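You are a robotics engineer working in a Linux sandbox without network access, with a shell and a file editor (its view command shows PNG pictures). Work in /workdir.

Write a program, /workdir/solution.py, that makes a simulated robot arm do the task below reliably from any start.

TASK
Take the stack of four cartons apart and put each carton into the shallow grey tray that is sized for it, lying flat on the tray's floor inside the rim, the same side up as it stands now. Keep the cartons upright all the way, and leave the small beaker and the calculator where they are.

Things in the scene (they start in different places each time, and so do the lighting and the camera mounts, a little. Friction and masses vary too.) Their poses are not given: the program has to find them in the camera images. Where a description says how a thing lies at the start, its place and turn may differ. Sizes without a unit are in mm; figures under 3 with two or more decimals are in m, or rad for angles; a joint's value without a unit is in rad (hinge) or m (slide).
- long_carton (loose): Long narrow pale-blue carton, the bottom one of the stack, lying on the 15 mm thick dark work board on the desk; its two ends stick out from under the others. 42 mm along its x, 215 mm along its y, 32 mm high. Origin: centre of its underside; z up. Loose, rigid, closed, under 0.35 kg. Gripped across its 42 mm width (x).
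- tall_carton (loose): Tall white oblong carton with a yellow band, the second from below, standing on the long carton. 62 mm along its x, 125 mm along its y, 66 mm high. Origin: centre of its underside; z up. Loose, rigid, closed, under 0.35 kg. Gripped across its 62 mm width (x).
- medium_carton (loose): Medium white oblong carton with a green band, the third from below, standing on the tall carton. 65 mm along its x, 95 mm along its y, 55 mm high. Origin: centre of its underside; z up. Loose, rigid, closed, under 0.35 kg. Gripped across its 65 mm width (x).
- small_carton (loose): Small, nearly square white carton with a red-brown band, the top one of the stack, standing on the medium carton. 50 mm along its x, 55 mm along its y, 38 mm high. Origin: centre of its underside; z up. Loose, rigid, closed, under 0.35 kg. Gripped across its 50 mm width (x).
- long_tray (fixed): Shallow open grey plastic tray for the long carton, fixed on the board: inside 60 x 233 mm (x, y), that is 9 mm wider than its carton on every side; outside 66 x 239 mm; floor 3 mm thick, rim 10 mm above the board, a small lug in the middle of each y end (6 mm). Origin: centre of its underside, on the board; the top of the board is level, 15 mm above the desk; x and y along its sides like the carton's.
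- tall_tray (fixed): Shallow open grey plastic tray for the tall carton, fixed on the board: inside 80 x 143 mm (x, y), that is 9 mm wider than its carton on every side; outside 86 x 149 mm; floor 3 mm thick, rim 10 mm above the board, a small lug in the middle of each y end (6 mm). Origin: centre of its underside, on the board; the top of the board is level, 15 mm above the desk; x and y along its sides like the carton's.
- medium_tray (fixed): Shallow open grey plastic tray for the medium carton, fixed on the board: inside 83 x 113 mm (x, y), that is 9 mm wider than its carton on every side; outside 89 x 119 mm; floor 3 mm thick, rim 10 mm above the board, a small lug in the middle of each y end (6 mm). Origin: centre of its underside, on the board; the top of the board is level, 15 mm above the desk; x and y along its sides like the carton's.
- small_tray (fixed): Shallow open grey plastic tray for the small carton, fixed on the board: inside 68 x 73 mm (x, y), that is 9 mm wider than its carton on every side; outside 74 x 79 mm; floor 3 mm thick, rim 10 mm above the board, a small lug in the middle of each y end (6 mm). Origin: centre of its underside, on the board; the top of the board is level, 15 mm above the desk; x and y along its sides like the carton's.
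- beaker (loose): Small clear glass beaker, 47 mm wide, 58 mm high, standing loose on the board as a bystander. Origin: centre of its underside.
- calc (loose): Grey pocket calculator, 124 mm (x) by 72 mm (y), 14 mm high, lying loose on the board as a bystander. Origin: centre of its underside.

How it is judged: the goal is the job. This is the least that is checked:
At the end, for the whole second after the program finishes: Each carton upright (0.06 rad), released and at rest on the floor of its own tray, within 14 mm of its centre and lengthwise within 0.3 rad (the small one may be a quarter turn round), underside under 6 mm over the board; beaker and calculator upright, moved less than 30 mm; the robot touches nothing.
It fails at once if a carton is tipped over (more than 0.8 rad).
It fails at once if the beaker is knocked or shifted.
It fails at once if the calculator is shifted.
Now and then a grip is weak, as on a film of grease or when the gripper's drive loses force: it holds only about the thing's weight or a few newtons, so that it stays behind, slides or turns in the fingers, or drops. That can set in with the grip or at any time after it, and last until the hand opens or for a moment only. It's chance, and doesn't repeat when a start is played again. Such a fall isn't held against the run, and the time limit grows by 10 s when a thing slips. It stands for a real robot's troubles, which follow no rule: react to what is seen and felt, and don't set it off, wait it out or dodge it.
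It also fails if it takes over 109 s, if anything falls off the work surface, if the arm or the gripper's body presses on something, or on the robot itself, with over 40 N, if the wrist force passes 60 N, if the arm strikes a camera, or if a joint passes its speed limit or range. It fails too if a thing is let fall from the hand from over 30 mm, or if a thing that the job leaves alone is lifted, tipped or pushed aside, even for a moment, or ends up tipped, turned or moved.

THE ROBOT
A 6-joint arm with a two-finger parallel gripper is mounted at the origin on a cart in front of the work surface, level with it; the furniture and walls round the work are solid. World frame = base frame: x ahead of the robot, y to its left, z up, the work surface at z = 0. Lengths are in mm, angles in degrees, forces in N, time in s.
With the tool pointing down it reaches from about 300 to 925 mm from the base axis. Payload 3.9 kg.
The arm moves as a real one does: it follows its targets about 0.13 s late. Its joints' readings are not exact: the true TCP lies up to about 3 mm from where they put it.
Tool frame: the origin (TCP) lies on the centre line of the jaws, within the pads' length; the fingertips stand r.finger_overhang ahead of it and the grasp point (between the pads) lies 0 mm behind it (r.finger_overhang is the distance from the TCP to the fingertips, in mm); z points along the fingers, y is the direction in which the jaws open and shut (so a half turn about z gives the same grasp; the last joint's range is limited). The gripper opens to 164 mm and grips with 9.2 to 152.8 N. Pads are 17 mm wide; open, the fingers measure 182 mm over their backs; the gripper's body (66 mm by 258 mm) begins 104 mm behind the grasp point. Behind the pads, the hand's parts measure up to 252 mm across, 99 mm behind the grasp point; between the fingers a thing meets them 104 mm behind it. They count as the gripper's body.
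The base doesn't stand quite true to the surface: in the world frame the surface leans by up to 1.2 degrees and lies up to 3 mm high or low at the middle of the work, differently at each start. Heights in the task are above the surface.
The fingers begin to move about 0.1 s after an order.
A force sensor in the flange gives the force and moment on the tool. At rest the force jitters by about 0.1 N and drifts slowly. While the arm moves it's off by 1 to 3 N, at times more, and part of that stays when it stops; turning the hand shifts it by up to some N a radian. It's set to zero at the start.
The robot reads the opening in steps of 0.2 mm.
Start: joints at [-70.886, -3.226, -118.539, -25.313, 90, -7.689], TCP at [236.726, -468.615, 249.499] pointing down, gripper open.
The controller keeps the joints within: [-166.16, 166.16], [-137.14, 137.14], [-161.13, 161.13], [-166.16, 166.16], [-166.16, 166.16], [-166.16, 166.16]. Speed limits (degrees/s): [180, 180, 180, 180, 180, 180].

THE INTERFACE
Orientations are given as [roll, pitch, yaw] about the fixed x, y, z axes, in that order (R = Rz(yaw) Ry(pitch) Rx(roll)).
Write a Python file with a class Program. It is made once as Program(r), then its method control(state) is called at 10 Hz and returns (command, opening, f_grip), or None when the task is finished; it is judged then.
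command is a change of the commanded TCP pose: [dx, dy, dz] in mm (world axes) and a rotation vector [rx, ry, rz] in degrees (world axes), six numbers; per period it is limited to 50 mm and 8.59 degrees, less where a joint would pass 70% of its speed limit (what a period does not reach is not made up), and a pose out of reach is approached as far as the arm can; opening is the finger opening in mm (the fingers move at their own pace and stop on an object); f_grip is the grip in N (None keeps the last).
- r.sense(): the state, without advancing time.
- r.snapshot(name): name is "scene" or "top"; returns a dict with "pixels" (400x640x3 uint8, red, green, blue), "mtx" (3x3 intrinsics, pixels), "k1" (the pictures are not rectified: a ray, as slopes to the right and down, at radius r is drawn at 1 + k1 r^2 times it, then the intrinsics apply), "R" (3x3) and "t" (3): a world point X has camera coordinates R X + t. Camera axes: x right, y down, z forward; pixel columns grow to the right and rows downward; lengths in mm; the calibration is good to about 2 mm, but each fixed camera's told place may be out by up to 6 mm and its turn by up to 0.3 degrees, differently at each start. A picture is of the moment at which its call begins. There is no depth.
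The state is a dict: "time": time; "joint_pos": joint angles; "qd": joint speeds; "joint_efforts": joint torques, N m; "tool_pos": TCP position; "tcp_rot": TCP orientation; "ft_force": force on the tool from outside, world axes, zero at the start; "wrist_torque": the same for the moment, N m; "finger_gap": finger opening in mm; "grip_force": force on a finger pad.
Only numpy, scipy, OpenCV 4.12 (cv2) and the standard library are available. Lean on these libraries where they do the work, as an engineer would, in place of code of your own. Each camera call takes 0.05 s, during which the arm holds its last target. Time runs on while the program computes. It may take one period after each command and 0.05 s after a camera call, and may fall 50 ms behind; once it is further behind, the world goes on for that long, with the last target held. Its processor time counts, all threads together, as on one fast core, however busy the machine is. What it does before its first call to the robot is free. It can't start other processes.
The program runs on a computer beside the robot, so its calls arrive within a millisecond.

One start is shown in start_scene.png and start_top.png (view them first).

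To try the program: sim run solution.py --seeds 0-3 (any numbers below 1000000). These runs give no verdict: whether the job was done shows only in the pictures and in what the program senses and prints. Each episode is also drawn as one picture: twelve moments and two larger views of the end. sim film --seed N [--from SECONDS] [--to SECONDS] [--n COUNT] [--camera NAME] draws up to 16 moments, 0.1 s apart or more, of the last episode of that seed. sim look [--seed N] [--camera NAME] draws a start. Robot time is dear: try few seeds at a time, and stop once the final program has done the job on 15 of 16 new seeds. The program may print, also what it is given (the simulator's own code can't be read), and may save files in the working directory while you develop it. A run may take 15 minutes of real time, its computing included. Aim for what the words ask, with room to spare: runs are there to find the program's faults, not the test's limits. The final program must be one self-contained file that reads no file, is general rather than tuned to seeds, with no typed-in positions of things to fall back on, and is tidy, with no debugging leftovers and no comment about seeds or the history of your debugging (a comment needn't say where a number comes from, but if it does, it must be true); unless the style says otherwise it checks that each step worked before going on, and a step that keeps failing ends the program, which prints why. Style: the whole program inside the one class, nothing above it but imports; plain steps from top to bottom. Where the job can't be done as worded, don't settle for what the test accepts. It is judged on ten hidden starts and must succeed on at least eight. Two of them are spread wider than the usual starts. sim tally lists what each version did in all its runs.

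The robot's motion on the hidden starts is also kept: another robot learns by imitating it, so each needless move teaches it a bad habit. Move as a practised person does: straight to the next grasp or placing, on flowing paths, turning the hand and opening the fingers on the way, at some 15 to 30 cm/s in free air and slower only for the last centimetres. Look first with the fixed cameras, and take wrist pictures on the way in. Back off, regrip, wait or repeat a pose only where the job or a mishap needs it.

View /workdir/start_scene.png

View /workdir/start_top.png

```bash
cd /workdir; ls -la; sim --help; sim run --help; sim look --help; nproc; python3 -c "import numpy,scipy,cv2;print(numpy.__version__,scipy.__version__,cv2.__version__)"
```

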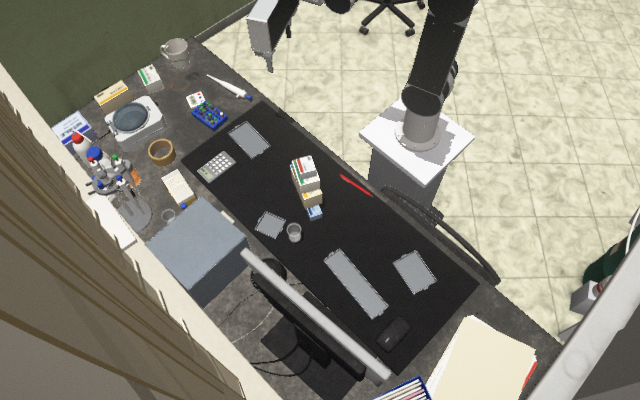

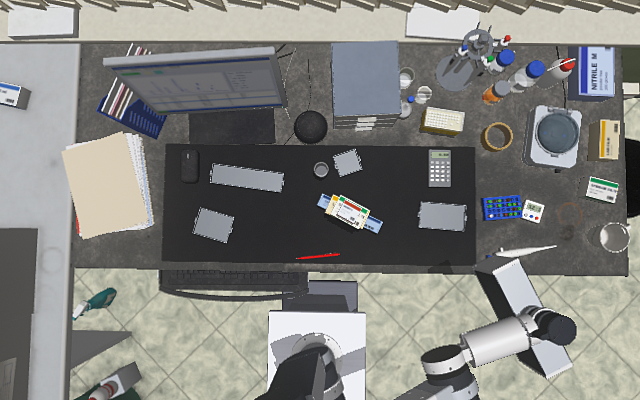

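```text
total 836
drwxr-xr-x  3 agent agent   4096 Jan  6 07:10 .
drwxr-xr-x 23 root  root    4096 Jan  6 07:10 ..
drwxr-xr-x  2 agent agent   4096 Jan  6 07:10 pics
-rw-r--r--  1 agent agent 448355 Jan  1  1970 start_scene.png
-rw-r--r--  1 agent agent 392592 Jan  1  1970 start_top.png
usage: sim [-h] {run,look,film,tally} ...

positional arguments:
  {run,look,film,tally}

options:
  -h, --help            show this help message and exit
usage: sim run [-h] [--seeds SEEDS] [--film] program

positional arguments:
  program

options:
  -h, --help     show this help message and exit
  --seeds SEEDS
  --film
usage: sim look [-h] [--seed SEED] [--camera CAMERA]

options:
  -h, --help       show this help message and exit
  --seed SEED
  --camera CAMERA
4
2.3.5 1.16.1 4.12.0
```

```bash
cd /workdir; mkdir -p data; cat > cap.py <<'E'
import numpy as np, pickle, time, os
class Program:
    def __init__(s,r):
        s.r=r
        d={n:[r.snapshot(n) for _ in range(2)] for n in("scene","top")}
        d['state']=r.sense()
        k=len(os.listdir('data'))
        pickle.dump(d,open('data/%03d.pkl'%k,'wb'))
        if k==0:
            print(d['state'],r.finger_overhang,[a for a in dir(r) if a[0]!='_'])
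        for n in("scene","top"):
            c=d[n][0];print(k,n,c['mtx'].round(1).tolist(),c['k1'],(-c['R'].T@c['t']).round(),c['R'][2].round(3), list(c))
    def control(s,st): return None
E
sim run cap.py --seeds 0-7; ls data pics; sim tally
```

```text
seed 0: ran (1.5 s)
  peaks (forces smoothed over 0.04 s; joint_speed as a share of its limit): {'wrist_N': 0.04, 'joint_speed': 0.0}
  printed:
    2 scene [[482.7, 0.0, 323.4], [0.0, 482.7, 197.2], [0.0, 0.0, 1.0]] -0.12999400124089197 [1006.  497. 1414.] [-0.351 -0.348 -0.869] ['pixels', 'mtx', 'k1', 'R', 't']
    2 top [[437.8, 0.0, 317.4], [0.0, 437.8, 198.4], [0.0, 0.0, 1.0]] -0.018813129069579496 [ 448.   -4. 1444.] [ 0.057  0.01  -0.998] ['pixels', 'mtx', 'k1', 'R', 't']
seed 1: ran (1.5 s)
  peaks (forces smoothed over 0.04 s; joint_speed as a share of its limit): {'wrist_N': 0.03, 'joint_speed': 0.0}
  printed:
    3 scene [[482.7, 0.0, 323.4], [0.0, 482.7, 197.2], [0.0, 0.0, 1.0]] -0.12999400124089197 [1045.  533. 1399.] [-0.343 -0.355 -0.87 ] ['pixels', 'mtx', 'k1', 'R', 't']
    3 top [[437.8, 0.0, 317.4], [0.0, 437.8, 198.4], [0.0, 0.0, 1.0]] -0.018813129069579496 [ 471.    3. 1437.] [ 0.016 -0.008 -1.   ] ['pixels', 'mtx', 'k1', 'R', 't']
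seed 2: ran (1.5 s)
  peaks (forces smoothed over 0.04 s; joint_speed as a share of its limit): {'wrist_N': 0.03, 'joint_speed': 0.0}
  printed:
    1 scene [[482.7, 0.0, 323.4], [0.0, 482.7, 197.2], [0.0, 0.0, 1.0]] -0.12999400124089197 [ 996.  493. 1422.] [-0.33  -0.344 -0.879] ['pixels', 'mtx', 'k1', 'R', 't']
    1 top [[437.8, 0.0, 317.4], [0.0, 437.8, 198.4], [0.0, 0.0, 1.0]] -0.018813129069579496 [ 428.  -27. 1464.] [ 0.058  0.017 -0.998] ['pixels', 'mtx', 'k1', 'R', 't']
seed 3: ran (1.5 s)
  peaks (forces smoothed over 0.04 s; joint_speed as a share of its limit): {'wrist_N': 0.04, 'joint_speed': 0.0}
  printed:
    {'time': 0.2, 'joint_pos': array([ -70.88592747,   -3.22321627, -118.57684266,  -25.29113899,
             90.00107407,   -7.68983994]), 'qd': array([ 0.01896037,  0.00249247,  0.04969714,  0.06954637,  0.02816117,
           -0.06006687]), 'joint_efforts': array([-4.89698866e-01, -3.14349412e+01,  2.95228856e+01, -7.80185977e+00,
           -9.94839097e-02,  2.83796819e-02]), 'tool_pos': array([ 236.60023431, -468.22600312,  249.03321297]), 'tcp_rot': array([-1.79990574e+02,  6.17817264e-02, -6.31960830e+01]), 'ft_force': array([-0.00181703, -0.26030059,  0.01175459]), 'wrist_torque': array([-0.01428743,  0.00226064, -0.00786662]), 'grip_force': 0.0, 'finger_gap': 164.052} 11.0 ['PlanningError', 'finger_overhang', 'sense', 'snapshot']
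    0 scene [[482.7, 0.0, 323.4], [0.0, 482.7, 197.2], [0.0, 0.0, 1.0]] -0.12999400124089197 [ 982.  516. 1429.] [-0.323 -0.349 -0.88 ] ['pixels', 'mtx', 'k1', 'R', 't']
    0 top [[437.8, 0.0, 317.4], [0.0, 437.8, 198.4], [0.0, 0.0, 1.0]] -0.018813129069579496 [ 420.  -15. 1456.] [ 0.06   0.008 -0.998] ['pixels', 'mtx', 'k1', 'R', 't']
seed 4: ran (1.5 s)
  peaks (forces smoothed over 0.04 s; joint_speed as a share of its limit): {'wrist_N': 0.07, 'joint_speed': 0.0}
  printed:
    6 scene [[482.7, 0.0, 323.4], [0.0, 482.7, 197.2], [0.0, 0.0, 1.0]] -0.12999400124089197 [1034.  540. 1425.] [-0.341 -0.367 -0.866] ['pixels', 'mtx', 'k1', 'R', 't']
    6 top [[437.8, 0.0, 317.4], [0.0, 437.8, 198.4], [0.0, 0.0, 1.0]] -0.018813129069579496 [ 466.    4. 1436.] [ 0.047 -0.012 -0.999] ['pixels', 'mtx', 'k1', 'R', 't']
seed 5: ran (1.5 s)
  peaks (forces smoothed over 0.04 s; joint_speed as a share of its limit): {'wrist_N': 0.04, 'joint_speed': 0.0}
  printed:
    5 scene [[482.7, 0.0, 323.4], [0.0, 482.7, 197.2], [0.0, 0.0, 1.0]] -0.12999400124089197 [1013.  516. 1415.] [-0.33  -0.356 -0.874] ['pixels', 'mtx', 'k1', 'R', 't']
    5 top [[437.8, 0.0, 317.4], [0.0, 437.8, 198.4], [0.0, 0.0, 1.0]] -0.018813129069579496 [ 424.  -26. 1462.] [ 0.065  0.013 -0.998] ['pixels', 'mtx', 'k1', 'R', 't']
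seed 6: ran (1.5 s)
  peaks (forces smoothed over 0.04 s; joint_speed as a share of its limit): {'wrist_N': 0.04, 'joint_speed': 0.0}
  printed:
    4 scene [[482.7, 0.0, 323.4], [0.0, 482.7, 197.2], [0.0, 0.0, 1.0]] -0.12999400124089197 [1044.  536. 1428.] [-0.347 -0.362 -0.865] ['pixels', 'mtx', 'k1', 'R', 't']
    4 top [[437.8, 0.0, 317.4], [0.0, 437.8, 198.4], [0.0, 0.0, 1.0]] -0.018813129069579496 [ 452.  -24. 1467.] [ 0.038  0.008 -0.999] ['pixels', 'mtx', 'k1', 'R', 't']
seed 7: ran (1.5 s)
  peaks (forces smoothed over 0.04 s; joint_speed as a share of its limit): {'wrist_N': 0.03, 'joint_speed': 0.0}
  printed:
    7 scene [[482.7, 0.0, 323.4], [0.0, 482.7, 197.2], [0.0, 0.0, 1.0]] -0.12999400124089197 [ 978.  496. 1417.] [-0.32  -0.357 -0.878] ['pixels', 'mtx', 'k1', 'R', 't']
    7 top [[437.8, 0.0, 317.4], [0.0, 437.8, 198.4], [0.0, 0.0, 1.0]] -0.018813129069579496 [ 435.  -13. 1434.] [ 0.048 -0.011 -0.999] ['pixels', 'mtx', 'k1', 'R', 't']
8 run
data:
000.pkl
001.pkl
002.pkl
003.pkl
004.pkl
005.pkl
006.pkl
007.pkl

pics:
version 1, cap.py: 8 runs, on seeds 0-7; peak wrist force 0 N, highest fall 0 mm, largest shift of a thing to be left alone 0 mm
The program as it stands hasn't run.
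```

```bash
cd /workdir; cat > v.py <<'E'
import pickle,cv2,numpy as np
D=[pickle.load(open('data/%03d.pkl'%k,'rb')) for k in range(8)]
t=[cv2.resize(d['top'][0]['pixels'][120:290,140:500,::-1],None,fx=2.5,fy=2.5,interpolation=cv2.INTER_CUBIC) for d in D]
cv2.imwrite('a.png',np.vstack([np.hstack(t[i:i+2]) for i in range(0,8,2)]))
t=[cv2.resize(d['scene'][0]['pixels'][80:380,160:500,::-1],None,fx=1.5,fy=1.5,interpolation=cv2.INTER_CUBIC) for d in D]
cv2.imwrite('b.png',np.vstack([np.hstack(t[i:i+4]) for i in range(0,8,4)]))
d=D[0]['top'];print(np.std(d[0]['pixels'].astype(float)-d[1]['pixels']))
E
python3 v.py
```

View /workdir/a.png

View /workdir/b.png

```text
0.9633924500089811
```

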